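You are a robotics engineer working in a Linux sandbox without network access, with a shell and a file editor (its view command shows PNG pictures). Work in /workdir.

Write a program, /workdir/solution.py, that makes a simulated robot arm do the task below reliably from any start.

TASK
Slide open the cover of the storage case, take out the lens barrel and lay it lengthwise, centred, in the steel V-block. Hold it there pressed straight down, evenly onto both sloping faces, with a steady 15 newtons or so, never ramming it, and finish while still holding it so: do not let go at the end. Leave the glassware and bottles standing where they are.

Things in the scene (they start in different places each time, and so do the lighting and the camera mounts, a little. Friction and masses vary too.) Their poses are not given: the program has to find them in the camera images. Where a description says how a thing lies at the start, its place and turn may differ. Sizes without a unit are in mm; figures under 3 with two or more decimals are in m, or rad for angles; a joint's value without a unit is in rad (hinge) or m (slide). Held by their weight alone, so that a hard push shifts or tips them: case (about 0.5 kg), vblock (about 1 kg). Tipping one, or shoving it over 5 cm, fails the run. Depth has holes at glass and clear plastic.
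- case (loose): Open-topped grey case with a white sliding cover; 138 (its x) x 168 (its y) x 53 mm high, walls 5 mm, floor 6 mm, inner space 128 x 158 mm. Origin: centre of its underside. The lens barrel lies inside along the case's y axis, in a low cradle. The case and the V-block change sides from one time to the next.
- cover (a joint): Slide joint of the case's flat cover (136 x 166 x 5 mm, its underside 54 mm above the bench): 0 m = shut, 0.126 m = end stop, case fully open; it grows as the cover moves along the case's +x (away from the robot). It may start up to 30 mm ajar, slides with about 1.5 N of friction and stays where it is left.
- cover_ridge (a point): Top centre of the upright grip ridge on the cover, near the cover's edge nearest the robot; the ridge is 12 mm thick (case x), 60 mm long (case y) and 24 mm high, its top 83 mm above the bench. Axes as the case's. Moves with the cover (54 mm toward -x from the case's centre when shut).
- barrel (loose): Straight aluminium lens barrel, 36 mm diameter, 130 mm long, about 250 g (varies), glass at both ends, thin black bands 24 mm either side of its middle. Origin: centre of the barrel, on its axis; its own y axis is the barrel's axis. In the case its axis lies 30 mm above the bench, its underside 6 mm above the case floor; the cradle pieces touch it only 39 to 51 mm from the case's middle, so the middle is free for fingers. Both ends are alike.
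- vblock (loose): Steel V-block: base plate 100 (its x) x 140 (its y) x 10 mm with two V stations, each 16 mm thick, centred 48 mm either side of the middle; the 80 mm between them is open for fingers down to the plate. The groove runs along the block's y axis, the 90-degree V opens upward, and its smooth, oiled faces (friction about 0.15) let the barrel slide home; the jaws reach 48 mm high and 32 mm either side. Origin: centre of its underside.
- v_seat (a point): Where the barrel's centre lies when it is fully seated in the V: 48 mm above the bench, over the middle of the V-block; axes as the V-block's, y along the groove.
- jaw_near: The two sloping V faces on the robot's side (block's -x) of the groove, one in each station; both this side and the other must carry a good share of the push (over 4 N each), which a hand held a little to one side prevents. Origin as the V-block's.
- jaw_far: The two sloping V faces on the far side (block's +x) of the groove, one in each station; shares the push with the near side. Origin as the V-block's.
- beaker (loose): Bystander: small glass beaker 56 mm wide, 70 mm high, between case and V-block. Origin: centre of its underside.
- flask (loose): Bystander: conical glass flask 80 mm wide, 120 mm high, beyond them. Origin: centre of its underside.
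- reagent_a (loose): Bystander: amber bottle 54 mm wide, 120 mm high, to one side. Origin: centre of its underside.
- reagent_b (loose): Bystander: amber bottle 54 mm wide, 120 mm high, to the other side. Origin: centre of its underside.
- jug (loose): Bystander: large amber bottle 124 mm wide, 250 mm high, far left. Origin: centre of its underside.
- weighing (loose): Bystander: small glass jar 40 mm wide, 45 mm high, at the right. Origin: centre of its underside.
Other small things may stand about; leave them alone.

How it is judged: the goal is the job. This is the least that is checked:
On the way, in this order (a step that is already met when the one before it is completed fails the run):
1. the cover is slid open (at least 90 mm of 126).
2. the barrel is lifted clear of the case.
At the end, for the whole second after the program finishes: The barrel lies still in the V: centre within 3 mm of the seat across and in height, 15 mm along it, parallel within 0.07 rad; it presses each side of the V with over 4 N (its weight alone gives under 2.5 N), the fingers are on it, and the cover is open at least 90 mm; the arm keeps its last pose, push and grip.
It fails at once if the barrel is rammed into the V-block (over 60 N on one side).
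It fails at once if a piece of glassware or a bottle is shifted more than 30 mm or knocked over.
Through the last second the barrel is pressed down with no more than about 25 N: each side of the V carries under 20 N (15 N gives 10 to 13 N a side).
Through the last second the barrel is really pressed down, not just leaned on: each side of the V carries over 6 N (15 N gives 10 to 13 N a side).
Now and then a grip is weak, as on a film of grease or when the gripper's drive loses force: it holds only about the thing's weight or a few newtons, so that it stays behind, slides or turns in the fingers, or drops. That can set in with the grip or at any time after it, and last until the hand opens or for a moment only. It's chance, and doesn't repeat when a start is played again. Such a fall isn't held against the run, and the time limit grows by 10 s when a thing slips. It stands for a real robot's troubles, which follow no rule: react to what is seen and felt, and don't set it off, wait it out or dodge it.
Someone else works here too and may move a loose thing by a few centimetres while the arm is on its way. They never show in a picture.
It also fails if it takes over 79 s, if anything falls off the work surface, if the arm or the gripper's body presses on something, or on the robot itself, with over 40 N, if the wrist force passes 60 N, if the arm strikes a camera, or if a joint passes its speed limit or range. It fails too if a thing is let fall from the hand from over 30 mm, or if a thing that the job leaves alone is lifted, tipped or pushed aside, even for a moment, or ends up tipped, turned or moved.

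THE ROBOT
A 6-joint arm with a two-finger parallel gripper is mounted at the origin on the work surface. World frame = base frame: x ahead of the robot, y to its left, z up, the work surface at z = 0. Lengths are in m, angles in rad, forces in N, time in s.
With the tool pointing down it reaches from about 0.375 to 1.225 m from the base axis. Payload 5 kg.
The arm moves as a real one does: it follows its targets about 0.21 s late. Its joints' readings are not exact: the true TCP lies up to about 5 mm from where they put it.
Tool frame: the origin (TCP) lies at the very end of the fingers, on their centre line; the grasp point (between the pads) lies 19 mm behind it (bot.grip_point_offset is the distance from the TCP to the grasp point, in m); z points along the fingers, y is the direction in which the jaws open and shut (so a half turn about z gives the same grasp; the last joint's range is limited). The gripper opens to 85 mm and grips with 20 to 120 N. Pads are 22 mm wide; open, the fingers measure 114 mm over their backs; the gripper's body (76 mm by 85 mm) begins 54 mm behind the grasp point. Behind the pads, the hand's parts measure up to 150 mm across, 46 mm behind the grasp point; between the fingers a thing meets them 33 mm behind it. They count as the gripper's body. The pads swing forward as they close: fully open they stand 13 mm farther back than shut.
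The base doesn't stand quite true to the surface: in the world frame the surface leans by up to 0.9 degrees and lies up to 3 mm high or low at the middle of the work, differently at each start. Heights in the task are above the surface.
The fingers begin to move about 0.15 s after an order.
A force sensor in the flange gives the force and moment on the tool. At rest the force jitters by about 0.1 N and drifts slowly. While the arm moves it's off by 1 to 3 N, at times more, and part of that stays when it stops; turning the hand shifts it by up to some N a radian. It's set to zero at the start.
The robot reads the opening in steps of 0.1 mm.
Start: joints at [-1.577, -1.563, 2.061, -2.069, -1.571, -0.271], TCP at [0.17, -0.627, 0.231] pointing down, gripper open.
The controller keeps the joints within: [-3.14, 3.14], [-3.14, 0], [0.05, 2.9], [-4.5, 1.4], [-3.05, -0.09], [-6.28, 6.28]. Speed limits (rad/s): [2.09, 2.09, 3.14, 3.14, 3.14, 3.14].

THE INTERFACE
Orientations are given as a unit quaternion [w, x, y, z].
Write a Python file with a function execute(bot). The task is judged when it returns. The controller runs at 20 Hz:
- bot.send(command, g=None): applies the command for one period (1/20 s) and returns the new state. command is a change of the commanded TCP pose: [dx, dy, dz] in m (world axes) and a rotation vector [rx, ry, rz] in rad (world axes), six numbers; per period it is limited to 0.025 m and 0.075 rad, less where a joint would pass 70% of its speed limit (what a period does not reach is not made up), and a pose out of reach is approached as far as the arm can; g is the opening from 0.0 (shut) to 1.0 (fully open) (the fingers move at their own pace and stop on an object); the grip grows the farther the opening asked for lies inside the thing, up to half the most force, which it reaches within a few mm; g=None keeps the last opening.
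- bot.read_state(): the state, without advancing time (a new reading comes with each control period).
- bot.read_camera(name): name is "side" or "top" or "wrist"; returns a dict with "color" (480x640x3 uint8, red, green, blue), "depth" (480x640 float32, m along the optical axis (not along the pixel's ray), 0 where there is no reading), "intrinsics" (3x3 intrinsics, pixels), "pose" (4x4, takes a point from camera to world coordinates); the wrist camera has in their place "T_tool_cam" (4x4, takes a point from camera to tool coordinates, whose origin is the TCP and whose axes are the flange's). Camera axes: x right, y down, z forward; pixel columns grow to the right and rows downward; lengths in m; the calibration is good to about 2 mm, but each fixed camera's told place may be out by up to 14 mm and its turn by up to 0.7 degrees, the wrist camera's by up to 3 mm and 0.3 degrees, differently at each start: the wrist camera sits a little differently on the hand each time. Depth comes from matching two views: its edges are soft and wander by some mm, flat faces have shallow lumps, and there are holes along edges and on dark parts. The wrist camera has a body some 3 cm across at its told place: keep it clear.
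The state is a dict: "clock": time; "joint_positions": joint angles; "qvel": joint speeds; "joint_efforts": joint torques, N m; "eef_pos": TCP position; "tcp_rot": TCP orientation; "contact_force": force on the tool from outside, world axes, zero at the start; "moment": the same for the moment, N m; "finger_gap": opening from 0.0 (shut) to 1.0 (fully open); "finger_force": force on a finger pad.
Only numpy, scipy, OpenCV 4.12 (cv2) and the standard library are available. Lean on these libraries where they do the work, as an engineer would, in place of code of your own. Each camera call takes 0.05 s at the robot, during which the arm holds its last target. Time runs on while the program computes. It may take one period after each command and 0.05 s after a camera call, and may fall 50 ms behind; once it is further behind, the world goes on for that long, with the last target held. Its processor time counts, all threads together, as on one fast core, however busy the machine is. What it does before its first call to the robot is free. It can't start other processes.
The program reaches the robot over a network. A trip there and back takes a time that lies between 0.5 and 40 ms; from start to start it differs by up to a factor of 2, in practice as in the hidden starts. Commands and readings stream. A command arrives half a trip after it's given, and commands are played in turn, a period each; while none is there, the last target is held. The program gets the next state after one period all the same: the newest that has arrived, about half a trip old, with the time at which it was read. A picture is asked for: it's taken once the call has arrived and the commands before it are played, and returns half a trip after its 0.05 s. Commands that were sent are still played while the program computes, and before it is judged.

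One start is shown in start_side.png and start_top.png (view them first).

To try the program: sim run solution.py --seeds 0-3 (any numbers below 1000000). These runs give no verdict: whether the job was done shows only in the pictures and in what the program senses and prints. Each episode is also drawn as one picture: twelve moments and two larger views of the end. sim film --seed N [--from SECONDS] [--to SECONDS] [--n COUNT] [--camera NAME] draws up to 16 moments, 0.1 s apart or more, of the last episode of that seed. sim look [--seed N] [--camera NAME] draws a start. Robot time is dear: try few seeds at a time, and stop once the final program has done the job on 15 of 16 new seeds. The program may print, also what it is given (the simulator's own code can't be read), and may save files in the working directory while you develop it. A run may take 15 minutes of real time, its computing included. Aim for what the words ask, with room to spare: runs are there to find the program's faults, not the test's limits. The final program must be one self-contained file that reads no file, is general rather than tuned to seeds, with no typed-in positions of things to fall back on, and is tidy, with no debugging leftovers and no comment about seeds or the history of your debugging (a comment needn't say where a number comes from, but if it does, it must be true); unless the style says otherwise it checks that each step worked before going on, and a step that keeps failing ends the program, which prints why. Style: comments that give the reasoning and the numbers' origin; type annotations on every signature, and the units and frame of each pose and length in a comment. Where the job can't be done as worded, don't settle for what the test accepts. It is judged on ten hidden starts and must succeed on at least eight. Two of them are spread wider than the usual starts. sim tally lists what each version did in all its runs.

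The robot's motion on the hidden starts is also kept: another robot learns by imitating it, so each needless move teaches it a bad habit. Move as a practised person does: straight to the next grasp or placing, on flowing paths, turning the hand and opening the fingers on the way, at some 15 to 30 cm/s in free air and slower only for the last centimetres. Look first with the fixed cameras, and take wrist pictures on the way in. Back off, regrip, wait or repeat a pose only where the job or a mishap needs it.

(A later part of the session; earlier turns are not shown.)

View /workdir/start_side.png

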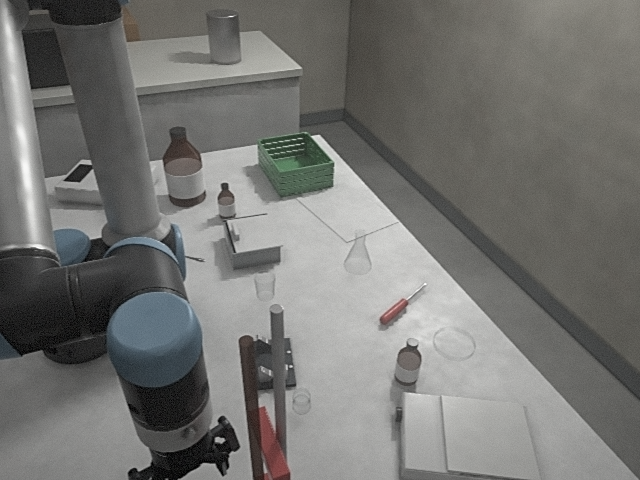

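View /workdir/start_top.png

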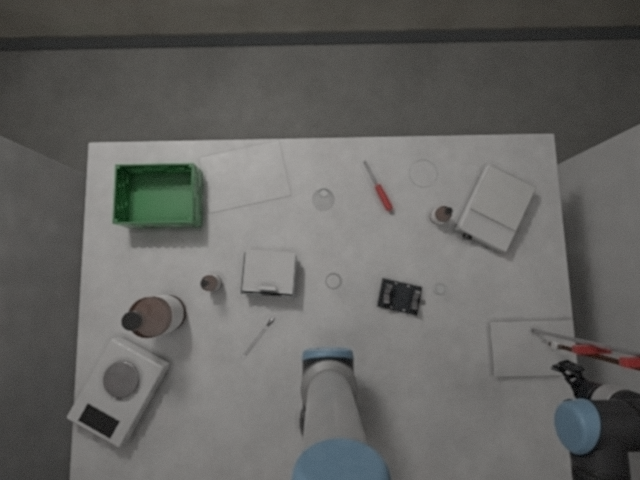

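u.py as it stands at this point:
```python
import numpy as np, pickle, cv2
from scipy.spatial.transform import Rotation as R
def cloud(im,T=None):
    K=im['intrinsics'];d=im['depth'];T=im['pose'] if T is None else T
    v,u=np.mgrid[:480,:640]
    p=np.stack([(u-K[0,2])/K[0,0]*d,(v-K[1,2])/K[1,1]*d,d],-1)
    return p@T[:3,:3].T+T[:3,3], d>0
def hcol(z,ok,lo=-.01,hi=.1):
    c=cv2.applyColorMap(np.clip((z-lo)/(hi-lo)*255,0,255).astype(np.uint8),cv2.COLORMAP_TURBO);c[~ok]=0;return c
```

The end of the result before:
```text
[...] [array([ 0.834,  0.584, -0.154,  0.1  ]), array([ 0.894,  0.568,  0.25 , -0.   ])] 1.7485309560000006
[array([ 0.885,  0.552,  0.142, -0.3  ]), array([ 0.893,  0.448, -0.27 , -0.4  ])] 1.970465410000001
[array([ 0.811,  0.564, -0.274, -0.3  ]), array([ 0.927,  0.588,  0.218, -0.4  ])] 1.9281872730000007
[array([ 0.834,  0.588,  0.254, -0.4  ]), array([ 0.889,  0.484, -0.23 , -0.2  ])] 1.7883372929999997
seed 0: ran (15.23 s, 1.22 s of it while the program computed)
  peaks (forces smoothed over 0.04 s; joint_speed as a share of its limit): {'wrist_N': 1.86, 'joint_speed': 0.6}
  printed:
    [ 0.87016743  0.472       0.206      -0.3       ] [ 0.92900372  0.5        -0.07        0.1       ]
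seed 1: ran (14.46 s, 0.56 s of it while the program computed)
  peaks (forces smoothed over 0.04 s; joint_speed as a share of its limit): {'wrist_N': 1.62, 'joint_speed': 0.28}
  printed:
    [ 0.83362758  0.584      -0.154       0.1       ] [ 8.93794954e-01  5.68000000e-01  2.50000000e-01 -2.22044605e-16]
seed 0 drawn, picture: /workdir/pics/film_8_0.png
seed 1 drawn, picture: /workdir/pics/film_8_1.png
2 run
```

View /workdir/pics/film_8_0.png

```bash
cd /workdir; cat >> u.py <<'E'
def Tof(s):
    T=np.eye(4);T[:3,:3]=R.from_quat(s['tcp_rot'],scalar_first=True).as_matrix();T[:3,3]=s['eef_pos'];return T
np.set_printoptions(precision=4,suppress=True,linewidth=200)
E
python3 - <<'E'
from u import *
for k in (0,1):
    o=pickle.load(open(f'd/h{k}.pkl','rb'));ims=[]
    for tag,im,a,b,n in o['pics']:
        print(tag,a['clock'],b['clock'],o['log'][n-1][1]['clock'],o['log'][n][1]['clock'] if n<len(o['log']) else 0,a['eef_pos'],b['eef_pos'],list(im))
        if tag=='t':continue
        P,ok=cloud(im,Tof(b)@im['T_tool_cam'])
        ims.append(cv2.resize(np.hstack([im['color'][...,::-1],hcol(P[...,2],ok)]),None,fx=.75,fy=.75))
    ims.append(ims[0]*0)
    cv2.imwrite('ab'[k]+'.png',np.vstack([np.hstack(ims[i:i+2]) for i in range(0,10,2)]))
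for c,s in o['log'][:130:1]: print(round(s['clock'],3),c[:3],s['eef_pos'],s['contact_force'].round(2),s['moment'].round(3),round(s['finger_gap']*85,1))
E
```

View /workdir/a.png

View /workdir/b.png

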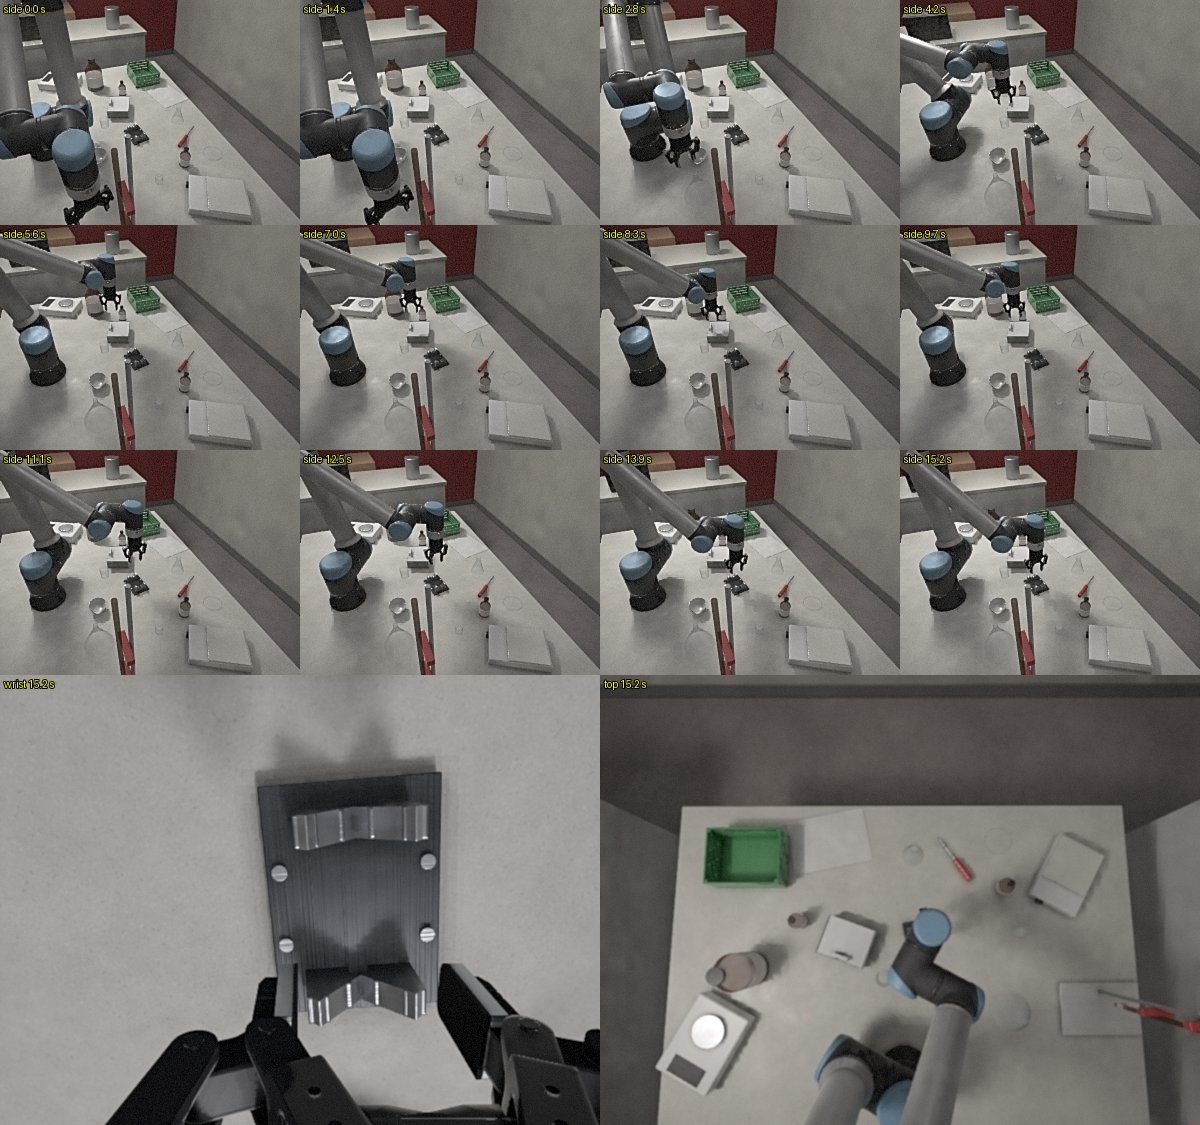

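```text
m 3.6833 3.75 3.6833 3.8 [ 0.4508 -0.2187  0.2079] [ 0.462  -0.2114  0.2069] ['color', 'depth', 'intrinsics', 'T_tool_cam']
m 4.05 4.1167 4.05 4.1667 [ 0.4972 -0.1882  0.2039] [ 0.5046 -0.1834  0.2033] ['color', 'depth', 'intrinsics', 'T_tool_cam']
c20 5.6167 5.6833 5.6167 5.8 [ 0.5432 -0.1581  0.2   ] [ 0.5432 -0.1581  0.2   ] ['color', 'depth', 'intrinsics', 'T_tool_cam']
t 5.6833 5.75 5.6167 5.8 [ 0.5432 -0.1581  0.2   ] [ 0.5432 -0.1581  0.2   ] ['color', 'depth', 'intrinsics', 'pose']
m 6.25 6.3167 6.25 6.3667 [ 0.5434 -0.1582  0.1863] [ 0.5434 -0.1582  0.1789] ['color', 'depth', 'intrinsics', 'T_tool_cam']
c12 7.5167 7.5833 7.5167 7.6333 [ 0.5432 -0.1581  0.12  ] [ 0.5432 -0.1581  0.12  ] ['color', 'depth', 'intrinsics', 'T_tool_cam']
m 8.4833 8.55 8.4833 8.6 [ 0.5439 -0.1509  0.167 ] [ 0.5441 -0.146   0.1685] ['color', 'depth', 'intrinsics', 'T_tool_cam']
m 9.75 9.8167 9.75 9.8667 [0.5617 0.1325 0.1701] [0.5628 0.1505 0.1701] ['color', 'depth', 'intrinsics', 'T_tool_cam']
v17 11.3167 11.3833 11.3167 11.4333 [0.568 0.25  0.17 ] [0.568 0.25  0.17 ] ['color', 'depth', 'intrinsics', 'T_tool_cam']
v10 13.0833 13.15 13.0833 0 [0.568 0.25  0.1  ] [0.568 0.25  0.1  ] ['color', 'depth', 'intrinsics', 'T_tool_cam']
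m 4.3583 4.4333 4.3583 4.4833 [0.368  0.061  0.2084] [0.3768 0.082  0.2074] ['color', 'depth', 'intrinsics', 'T_tool_cam']
m 4.7333 4.8083 4.7333 4.8583 [0.4003 0.1398 0.2042] [0.4061 0.1536 0.2036] ['color', 'depth', 'intrinsics', 'T_tool_cam']
c20 6.3083 6.3917 6.3083 6.5167 [0.4328 0.2181 0.2   ] [0.4328 0.2181 0.2   ] ['color', 'depth', 'intrinsics', 'T_tool_cam']
t 6.3917 6.4667 6.3083 6.5167 [0.4328 0.2181 0.2   ] [0.4328 0.2181 0.2   ] ['color', 'depth', 'intrinsics', 'pose']
m 6.9667 7.0417 6.9667 7.0917 [0.4331 0.2182 0.1871] [0.4331 0.2182 0.1789] ['color', 'depth', 'intrinsics', 'T_tool_cam']
c12 8.2417 8.3167 8.2417 8.3667 [0.4328 0.2181 0.12  ] [0.4328 0.2181 0.12  ] ['color', 'depth', 'intrinsics', 'T_tool_cam']
m 9.2167 9.2917 9.2167 9.3417 [0.4342 0.2133 0.1667] [0.435  0.2095 0.1685] ['color', 'depth', 'intrinsics', 'T_tool_cam']
m 10.4917 10.575 10.4917 10.625 [0.4808 0.0146 0.17  ] [ 0.4845 -0.0013  0.17  ] ['color', 'depth', 'intrinsics', 'T_tool_cam']
v17 12.075 12.15 12.075 12.2 [ 0.5  -0.07  0.17] [ 0.5  -0.07  0.17] ['color', 'depth', 'intrinsics', 'T_tool_cam']
v10 13.85 13.925 13.85 0 [ 0.5  -0.07  0.1 ] [ 0.5  -0.07  0.1 ] ['color', 'depth', 'intrinsics', 'T_tool_cam']
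1.408 [ 0.1701 -0.6273  0.2313] [ 0.1701 -0.6274  0.2313] [ 0.4   0.08 -0.01] [-0.001 -0.005 -0.007] 85.0
1.458 [ 0.1701 -0.6269  0.2313] [ 0.1701 -0.6274  0.2313] [-0.04 -0.07 -0.36] [ 0.008 -0.001 -0.001] 85.0
1.508 [ 0.1701 -0.6257  0.2313] [ 0.1701 -0.6274  0.2313] [ 0.28  0.07 -0.11] [-0.007 -0.003  0.   ] 85.0
1.558 [ 0.1701 -0.6237  0.2313] [ 0.1701 -0.6273  0.2314] [-0.23 -0.27 -0.35] [-0.021  0.007 -0.001] 82.7
1.608 [ 0.1701 -0.6206  0.2313] [ 0.1701 -0.627   0.2313] [0.16 0.14 0.  ] [-0.031  0.001 -0.002] 76.2
1.658 [ 0.1701 -0.6163  0.2313] [ 0.1701 -0.6263  0.2313] [ 0.64 -0.01 -0.23] [-0.039 -0.001  0.013] 69.4
1.708 [ 0.1701 -0.6107  0.2313] [ 0.1701 -0.6251  0.2313] [ 0.02 -0.29 -0.27] [-0.05   0.015 -0.003] 62.4
1.758 [ 0.1701 -0.6038  0.2313] [ 0.1701 -0.623   0.2313] [ 0.11 -0.22 -1.29] [-0.066 -0.002 -0.002] 55.1
1.808 [ 0.1701 -0.5957  0.2313] [ 0.1701 -0.62    0.2313] [-0.04 -0.62 -0.71] [-0.111 -0.    -0.012] 52.7
1.858 [ 0.1701 -0.5864  0.2313] [ 0.1701 -0.6159  0.2313] [ 0.26 -1.45 -0.53] [-0.088 -0.009 -0.002] 52.7
1.908 [ 0.1701 -0.5761  0.2313] [ 0.1701 -0.6107  0.2313] [ 0.23 -1.24 -0.47] [-0.116  0.013 -0.   ] 52.7
1.958 [ 0.1701 -0.5648  0.2312] [ 0.1701 -0.6044  0.2314] [ 0.46 -1.11 -0.53] [-0.086  0.009  0.007] 52.7
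2.008 [ 0.1701 -0.5527  0.2312] [ 0.17   -0.5968  0.2314] [-0.26 -0.97 -0.31] [-0.088  0.035  0.003] 52.7
2.058 [ 0.1701 -0.5399  0.2312] [ 0.17   -0.5881  0.2315] [-0.23 -0.84 -0.46] [-0.104  0.028  0.003] 52.7
2.108 [ 0.1703 -0.5265  0.2312] [ 0.17   -0.5784  0.2316] [-0.24 -0.18 -0.51] [-0.076  0.021  0.009] 52.7
2.158 [ 0.1705 -0.5125  0.2311] [ 0.17   -0.5677  0.2316] [-0.69 -0.22 -0.91] [-0.072  0.01   0.007] 52.7
2.208 [ 0.171  -0.4982  0.231 ] [ 0.1701 -0.5562  0.2317] [-2.59 -0.25 -0.1 ] [-0.051  0.05   0.002] 52.7
2.258 [ 0.1716 -0.4836  0.2309] [ 0.1702 -0.5439  0.2317] [-0.08  0.    0.45] [-0.055  0.032 -0.006] 52.7
2.308 [ 0.1725 -0.4689  0.2308] [ 0.1704 -0.5309  0.2318] [0.05 0.42 0.92] [-0.055 -0.014 -0.007] 52.7
2.358 [ 0.1736 -0.4542  0.2307] [ 0.1707 -0.5174  0.2318] [-1.16  0.11 -0.97] [-0.044  0.048  0.007] 52.7
2.408 [ 0.175  -0.4396  0.2305] [ 0.1711 -0.5035  0.2318] [ 0.21 -0.32 -0.71] [-0.036  0.035  0.003] 52.7
2.458 [ 0.1766 -0.4254  0.2303] [ 0.1718 -0.4892  0.2318] [-0.49  0.02 -0.96] [-0.02   0.029 -0.004] 52.7
2.508 [ 0.1786 -0.4114  0.23  ] [ 0.1726 -0.4748  0.2317] [-1.39 -1.15 -1.06] [-0.018  0.035 -0.005] 52.7
2.558 [ 0.1809 -0.3979  0.2298] [ 0.1737 -0.4604  0.2316] [-0.3   0.05  0.35] [ 0.014  0.024 -0.004] 52.7
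2.608 [ 0.1835 -0.3849  0.2294] [ 0.1751 -0.446   0.2315] [-0.32 -0.49 -0.58] [ 0.003  0.017 -0.007] 52.7
2.658 [ 0.1864 -0.3724  0.2291] [ 0.1767 -0.4318  0.2313] [-0.58  0.26 -0.31] [0.019 0.048 0.005] 52.7
2.708 [ 0.1897 -0.3604  0.2287] [ 0.1786 -0.4179  0.231 ] [-0.44  0.88 -1.41] [0.025 0.029 0.001] 52.7
2.758 [ 0.1933 -0.3489  0.2283] [ 0.1808 -0.4044  0.2307] [ 0.97  1.64 -1.45] [ 0.048  0.014 -0.003] 52.7
2.808 [ 0.1972 -0.3376  0.2278] [ 0.1834 -0.3914  0.2303] [-0.19 -0.04 -0.89] [ 0.028  0.052 -0.008] 52.7
2.858 [ 0.2014 -0.3266  0.2273] [ 0.1862 -0.3787  0.2299] [-0.65 -0.12  0.06] [ 0.037  0.055 -0.008] 52.7
2.908 [ 0.206  -0.3154  0.2268] [ 0.1894 -0.3665  0.2295] [ 0.52 -0.75 -0.51] [0.023 0.022 0.004] 52.7
2.958 [ 0.2108 -0.304   0.2262] [ 0.1929 -0.3547  0.229 ] [-0.64  0.15  0.38] [ 0.021  0.038 -0.007] 52.7
3.008 [ 0.216  -0.2919  0.2256] [ 0.1967 -0.3431  0.2285] [-1.91 -1.44 -0.16] [0.006 0.053 0.002] 52.7
3.058 [ 0.2214 -0.2791  0.2249] [ 0.2008 -0.3317  0.228 ] [0.8  0.03 0.52] [ 0.002 -0.007  0.003] 52.7
3.108 [ 0.2271 -0.2658  0.2243] [ 0.2053 -0.3203  0.2274] [ 1.02  0.93 -0.61] [-0.028  0.026  0.002] 52.7
3.158 [ 0.233  -0.2518  0.2236] [ 0.2101 -0.3085  0.2268] [-0.49 -0.44 -1.09] [-0.038  0.02  -0.004] 52.7
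3.208 [ 0.2392 -0.2373  0.2228] [ 0.2151 -0.2964  0.2262] [-0.44 -1.36 -0.42] [-0.048  0.026  0.002] 52.7
3.258 [ 0.2455 -0.2223  0.2221] [ 0.2205 -0.2838  0.2256] [ 0.76  0.08 -0.09] [-0.042  0.019  0.003] 52.7
3.308 [ 0.2521 -0.2069  0.2213] [ 0.2262 -0.2706  0.2249] [ 1.11 -1.8  -0.88] [-0.053  0.021 -0.002] 52.7
3.358 [ 0.2588 -0.1911  0.2205] [ 0.2321 -0.2569  0.2242] [-0.43 -2.07 -0.82] [-0.073  0.035 -0.004] 52.7
3.408 [ 0.2657 -0.1749  0.2197] [ 0.2383 -0.2428  0.2235] [-1.13 -0.9  -0.03] [-0.032  0.028  0.004] 52.7
3.458 [ 0.2727 -0.1585  0.2189] [ 0.2447 -0.2282  0.2228] [0.25 0.31 0.53] [-0.009  0.005 -0.002] 52.7
3.508 [ 0.2798 -0.1418  0.2181] [ 0.2512 -0.213   0.2219] [ 1.41  0.12 -1.51] [-0.019 -0.003  0.007] 52.7
3.558 [ 0.287  -0.125   0.2172] [ 0.258  -0.1975  0.2211] [ 1.41 -2.54 -0.97] [-0.054 -0.003 -0.   ] 52.7
3.608 [ 0.2942 -0.108   0.2164] [ 0.2649 -0.1817  0.2203] [ 0.29 -0.15 -2.79] [-0.039  0.003 -0.002] 52.7
3.658 [ 0.3014 -0.0909  0.2155] [ 0.2719 -0.1656  0.2194] [-0.02 -1.24 -1.09] [-0.034 -0.016 -0.009] 52.7
3.708 [ 0.3087 -0.0739  0.2146] [ 0.279  -0.1492  0.2185] [ 0.8  -1.78 -0.19] [-0.032 -0.03   0.007] 52.7
3.758 [ 0.3159 -0.0569  0.2138] [ 0.2861 -0.1327  0.2177] [ 1.64 -0.92  0.93] [-0.022 -0.034  0.006] 52.7
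3.808 [ 0.323  -0.0401  0.2129] [ 0.2933 -0.116   0.2168] [ 1.67 -1.05 -1.15] [-0.021 -0.038 -0.01 ] 52.7
3.858 [ 0.3301 -0.0234  0.2121] [ 0.3005 -0.0992  0.216 ] [ 1.38 -0.55 -0.4 ] [-0.014 -0.032 -0.011] 52.7
3.908 [ 0.3371 -0.0069  0.2113] [ 0.3077 -0.0824  0.2151] [ 2.14 -0.11 -1.15] [ 0.008 -0.048 -0.005] 52.7
3.958 [0.344  0.0092 0.2105] [ 0.3148 -0.0657  0.2143] [ 0.83  0.38 -0.56] [-0.004 -0.05   0.008] 52.7
4.008 [0.3507 0.025  0.2097] [ 0.3219 -0.049   0.2135] [ 1.41  0.59 -0.7 ] [ 0.005 -0.057  0.003] 52.7
4.058 [0.3573 0.0405 0.2089] [ 0.3289 -0.0325  0.2128] [ 1.58 -0.75  1.29] [ 0.015 -0.066 -0.001] 52.7
4.108 [0.3637 0.0554 0.2082] [ 0.3358 -0.0161  0.212 ] [ 2.39 -1.05  0.5 ] [-0.003 -0.065 -0.008] 52.7
4.158 [0.3698 0.0699 0.2074] [ 0.3425 -0.      0.2113] [ 1.76 -2.88 -0.88] [ 0.02  -0.069 -0.002] 52.7
4.208 [0.3757 0.0839 0.2067] [0.3492 0.0158 0.2105] [ 3.13 -0.87  0.01] [ 0.018 -0.091  0.005] 52.7
4.258 [0.3814 0.0972 0.2061] [0.3556 0.0312 0.2098] [ 2.33 -1.95  0.29] [ 0.003 -0.087 -0.008] 52.7
4.308 [0.3868 0.11   0.2054] [0.3619 0.0463 0.2091] [ 1.76 -0.56 -1.23] [ 0.021 -0.07  -0.005] 52.7
4.358 [0.392  0.1221 0.2048] [0.368  0.061  0.2084] [ 1.57 -0.71 -1.33] [ 0.021 -0.066  0.004] 52.7
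4.483 [0.3968 0.1335 0.2042] [0.382  0.0948 0.2067] [ 2.34  1.97 -0.68] [ 0.258 -0.192  0.002] 52.7
4.533 [0.4014 0.1442 0.2037] [0.3859 0.1048 0.2061] [ 2.76  0.94 -0.88] [ 0.107 -0.138  0.002] 52.7
4.583 [0.4056 0.1541 0.2032] [0.389  0.1131 0.2056] [ 1.97 -1.44 -0.51] [-0.057 -0.051  0.001] 52.7
4.633 [0.4095 0.1633 0.2027] [0.3925 0.1216 0.2051] [ 2.08 -0.95 -0.66] [-0.06  -0.027  0.002] 52.7
4.683 [0.4131 0.1718 0.2023] [0.3963 0.1306 0.2047] [ 1.34 -3.07  0.39] [-0.048 -0.067  0.004] 52.7
4.733 [0.4164 0.1795 0.2019] [0.4003 0.1398 0.2042] [ 2.59 -1.72  0.21] [-0.026 -0.08  -0.003] 52.7
4.858 [0.4193 0.1864 0.2016] [0.4096 0.1619 0.2031] [ 2.97 -0.87 -0.89] [ 0.138 -0.163 -0.009] 52.7
4.908 [0.4219 0.1925 0.2013] [0.4122 0.1684 0.2027] [ 3.16 -0.76 -0.36] [ 0.061 -0.126  0.008] 52.7
4.958 [0.4242 0.1979 0.201 ] [0.4143 0.1737 0.2024] [ 1.72 -1.28 -0.43] [-0.034 -0.051 -0.001] 52.7
5.008 [0.4262 0.2025 0.2008] [0.4164 0.179  0.2021] [ 2.55 -1.73 -0.52] [-0.035 -0.069  0.008] 52.7
5.058 [0.4279 0.2065 0.2006] [0.4187 0.1844 0.2018] [ 2.58 -2.   -0.89] [-0.029 -0.11  -0.001] 52.7
5.108 [0.4293 0.2097 0.2004] [0.421  0.1897 0.2015] [ 1.   -1.29 -0.98] [-0.001 -0.076  0.001] 52.7
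5.158 [0.4304 0.2124 0.2003] [0.4231 0.1947 0.2013] [ 0.67 -1.86 -1.33] [ 0.003 -0.073 -0.01 ] 52.7
5.208 [0.4313 0.2144 0.2002] [0.425  0.1993 0.201 ] [ 2.24 -1.8  -0.59] [ 0.01  -0.094 -0.004] 52.7
5.258 [0.4319 0.2159 0.2001] [0.4268 0.2034 0.2008] [ 2.6  -1.87  0.06] [ 0.003 -0.102 -0.003] 52.7
5.308 [0.4323 0.217  0.2001] [0.4282 0.2069 0.2006] [ 3.22 -1.31 -1.56] [ 0.033 -0.129  0.011] 52.7
5.358 [0.4326 0.2176 0.2   ] [0.4294 0.2099 0.2005] [ 2.22 -0.66  0.27] [ 0.01  -0.1    0.006] 52.7
5.408 [0.4328 0.218  0.2   ] [0.4304 0.2122 0.2003] [ 2.17 -0.59 -0.6 ] [ 0.014 -0.114  0.007] 52.7
5.458 [0.4328 0.2181 0.2   ] [0.4312 0.2141 0.2002] [ 1.96 -1.69 -0.15] [-0.002 -0.104 -0.003] 52.7
5.508 [0.4328 0.2181 0.2   ] [0.4317 0.2155 0.2001] [ 2.33 -1.58 -0.46] [-0.012 -0.1   -0.015] 52.7
5.558 [0.4328 0.2181 0.2   ] [0.4321 0.2164 0.2001] [ 2.54 -1.24 -0.1 ] [-0.004 -0.104 -0.01 ] 52.7
5.608 [0.4328 0.2181 0.2   ] [0.4324 0.2171 0.2001] [ 2.24 -0.94 -0.17] [-0.005 -0.095 -0.   ] 52.7
5.658 [0.4328 0.2181 0.2   ] [0.4326 0.2175 0.2   ] [ 2.48 -1.26 -0.49] [-0.019 -0.094 -0.013] 52.7
5.708 [0.4328 0.2181 0.2   ] [0.4327 0.2178 0.2   ] [ 2.5  -1.81 -0.4 ] [-0.03  -0.081  0.001] 52.7
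5.758 [0.4328 0.2181 0.2   ] [0.4327 0.2179 0.2   ] [ 2.5  -1.58 -0.51] [-0.04  -0.092 -0.   ] 52.7
5.808 [0.4328 0.2181 0.2   ] [0.4328 0.218  0.2   ] [ 2.42 -1.   -0.63] [-0.028 -0.091 -0.002] 52.7
5.858 [0.4328 0.2181 0.2   ] [0.4328 0.218  0.2   ] [ 2.45 -1.16 -0.42] [-0.039 -0.092 -0.004] 52.7
5.908 [0.4328 0.2181 0.2   ] [0.4328 0.2181 0.2   ] [ 2.33 -1.26 -0.57] [-0.035 -0.089 -0.004] 52.7
5.958 [0.4328 0.2181 0.2   ] [0.4328 0.2181 0.2   ] [ 2.27 -1.25 -0.82] [-0.03  -0.086  0.002] 52.7
6.008 [0.4328 0.2181 0.2   ] [0.4328 0.2181 0.2   ] [ 2.28 -1.32 -0.49] [-0.031 -0.099 -0.001] 52.7
6.058 [0.4328 0.2181 0.2   ] [0.4328 0.2181 0.2   ] [ 2.43 -1.42 -0.48] [-0.029 -0.079  0.004] 52.7
6.108 [0.4328 0.2181 0.2   ] [0.4328 0.2181 0.2   ] [ 2.37 -1.54 -0.35] [-0.041 -0.086  0.002] 52.7
6.158 [0.4328 0.2181 0.2   ] [0.4328 0.2181 0.2   ] [ 2.46 -1.32 -0.54] [-0.036 -0.087 -0.003] 52.7
6.208 [0.4328 0.2181 0.2   ] [0.4328 0.2181 0.2   ] [ 2.34 -1.4  -0.7 ] [-0.027 -0.099  0.006] 52.7
6.258 [0.4328 0.2181 0.2   ] [0.4328 0.2181 0.2   ] [ 2.43 -1.32 -0.62] [-0.03  -0.091 -0.001] 52.7
6.308 [0.4328 0.2181 0.2   ] [0.4328 0.2181 0.2   ] [ 2.27 -1.39 -0.74] [-0.027 -0.088 -0.003] 52.7
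6.517 [0.4328 0.2181 0.1999] [0.4328 0.2181 0.2   ] [ 2.45 -1.42 -0.58] [-0.028 -0.099 -0.002] 52.7
6.567 [0.4328 0.2181 0.1993] [0.4328 0.2181 0.2   ] [ 2.42 -1.58 -0.76] [-0.036 -0.098  0.001] 52.7
6.617 [0.4328 0.2181 0.1979] [0.4328 0.2181 0.2   ] [ 2.42 -1.08 -0.46] [-0.027 -0.085 -0.001] 52.7
6.667 [0.4328 0.2181 0.1954] [0.4328 0.2181 0.1999] [ 2.5  -1.42 -0.47] [-0.025 -0.088  0.009] 52.7
6.717 [0.4328 0.2181 0.1917] [0.4329 0.2181 0.1995] [ 2.39 -1.31 -0.16] [-0.018 -0.097  0.002] 52.7
6.767 [0.4328 0.2181 0.187 ] [0.4329 0.2181 0.1987] [ 2.08 -1.41 -0.3 ] [-0.02  -0.076  0.001] 52.7
6.817 [0.4328 0.2181 0.1812] [0.433  0.2181 0.1972] [ 2.09 -1.2  -0.22] [-0.022 -0.065  0.005] 52.7
6.867 [0.4328 0.2181 0.1746] [0.433  0.2181 0.1947] [ 1.93 -0.4   0.79] [ 0.001 -0.066  0.007] 52.7
6.917 [0.4328 0.2181 0.1675] [0.433  0.2181 0.1914] [ 1.48 -0.88  1.33] [-0.021 -0.095  0.004] 52.7
6.967 [0.4328 0.2181 0.16  ] [0.4331 0.2182 0.1871] [ 1.91 -1.37  0.54] [-0.03  -0.077 -0.002] 52.7
7.092 [0.4328 0.2181 0.1525] [0.4331 0.2181 0.173 ] [ 1.7  -0.33 -0.25] [-0.003 -0.088  0.021] 52.7
7.142 [0.4328 0.2181 0.1454] [0.4329 0.2181 0.1681] [ 2.01 -0.49  0.48] [-0.017 -0.062  0.006] 52.7
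7.192 [0.4328 0.2181 0.1388] [0.4329 0.2181 0.1639] [ 2.64 -0.47  0.72] [-0.008 -0.096  0.011] 52.7
7.242 [0.4328 0.2181 0.133 ] [0.433  0.2181 0.159 ] [ 3.22 -0.63 -0.78] [-0.013 -0.113  0.005] 52.7
7.292 [0.4328 0.2181 0.1283] [0.4331 0.2181 0.1535] [ 1.66 -1.66 -0.37] [-0.041 -0.091 -0.008] 52.7
7.342 [0.4328 0.2181 0.1246] [0.4331 0.2181 0.1476] [ 3.19 -1.77 -0.05] [-0.043 -0.086 -0.004] 52.7
7.392 [0.4328 0.2181 0.1221] [0.433  0.2181 0.1418] [ 2.3  -0.76  0.76] [-0.023 -0.096  0.016] 52.7
7.442 [0.4328 0.2181 0.1207] [0.433  0.2181 0.1364] [ 2.13 -0.74 -1.18] [-0.048 -0.107 -0.005] 52.7
7.492 [0.4328 0.2181 0.1201] [0.4329 0.2181 0.1318] [ 2.38 -0.36  0.3 ] [-0.017 -0.097  0.002] 52.7
7.542 [0.4328 0.2181 0.12  ] [0.4328 0.2181 0.1279] [ 2.78 -0.   -0.81] [-0.01  -0.092  0.007] 52.7
7.592 [0.4328 0.2181 0.12  ] [0.4328 0.2181 0.1251] [ 2.63 -0.76 -1.01] [-0.02  -0.087  0.007] 52.7
7.642 [0.4328 0.2181 0.12  ] [0.4327 0.2181 0.1231] [ 2.74 -0.78 -0.83] [-0.019 -0.101  0.02 ] 52.7
7.692 [0.4328 0.2181 0.12  ] [0.4327 0.2181 0.1219] [ 2.75 -0.47 -0.37] [-0.001 -0.101  0.009] 52.7
7.742 [0.4328 0.2181 0.12  ] [0.4328 0.2181 0.1211] [ 2.65 -0.45 -0.56] [-0.004 -0.1    0.012] 52.7
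7.792 [0.4328 0.2181 0.12  ] [0.4328 0.2181 0.1206] [ 2.95 -0.32 -0.66] [-0.008 -0.105  0.023] 52.7
7.842 [0.4328 0.2181 0.12  ] [0.4328 0.2181 0.1204] [ 2.96 -0.71 -0.19] [-0.014 -0.101  0.015] 52.7
7.892 [0.4328 0.2181 0.12  ] [0.4328 0.2181 0.1202] [ 3.1  -0.71 -0.12] [-0.011 -0.113  0.019] 52.7
7.942 [0.4328 0.2181 0.12  ] [0.4328 0.2181 0.1201] [ 2.94 -0.56 -0.17] [-0.018 -0.109  0.008] 52.7
7.992 [0.4328 0.2181 0.12  ] [0.4328 0.2181 0.1201] [ 2.83 -1.   -0.28] [-0.019 -0.107  0.006] 52.7
8.042 [0.4328 0.2181 0.12  ] [0.4328 0.2181 0.12  ] [ 2.75 -0.56 -0.22] [-0.003 -0.116  0.011] 52.7
8.092 [0.4328 0.2181 0.12  ] [0.4328 0.2181 0.12  ] [ 2.93 -0.53 -0.06] [-0.014 -0.112  0.018] 52.7
8.142 [0.4328 0.2181 0.12  ] [0.4328 0.2181 0.12  ] [ 2.94 -0.71  0.16] [-0.009 -0.108  0.006] 52.7
8.192 [0.4328 0.2181 0.12  ] [0.4328 0.2181 0.12  ] [ 3.04 -0.66  0.09] [-0.021 -0.119  0.005] 52.7
8.242 [0.4328 0.2181 0.12  ] [0.4328 0.2181 0.12  ] [ 2.85 -0.7   0.09] [-0.    -0.102  0.009] 52.7
```

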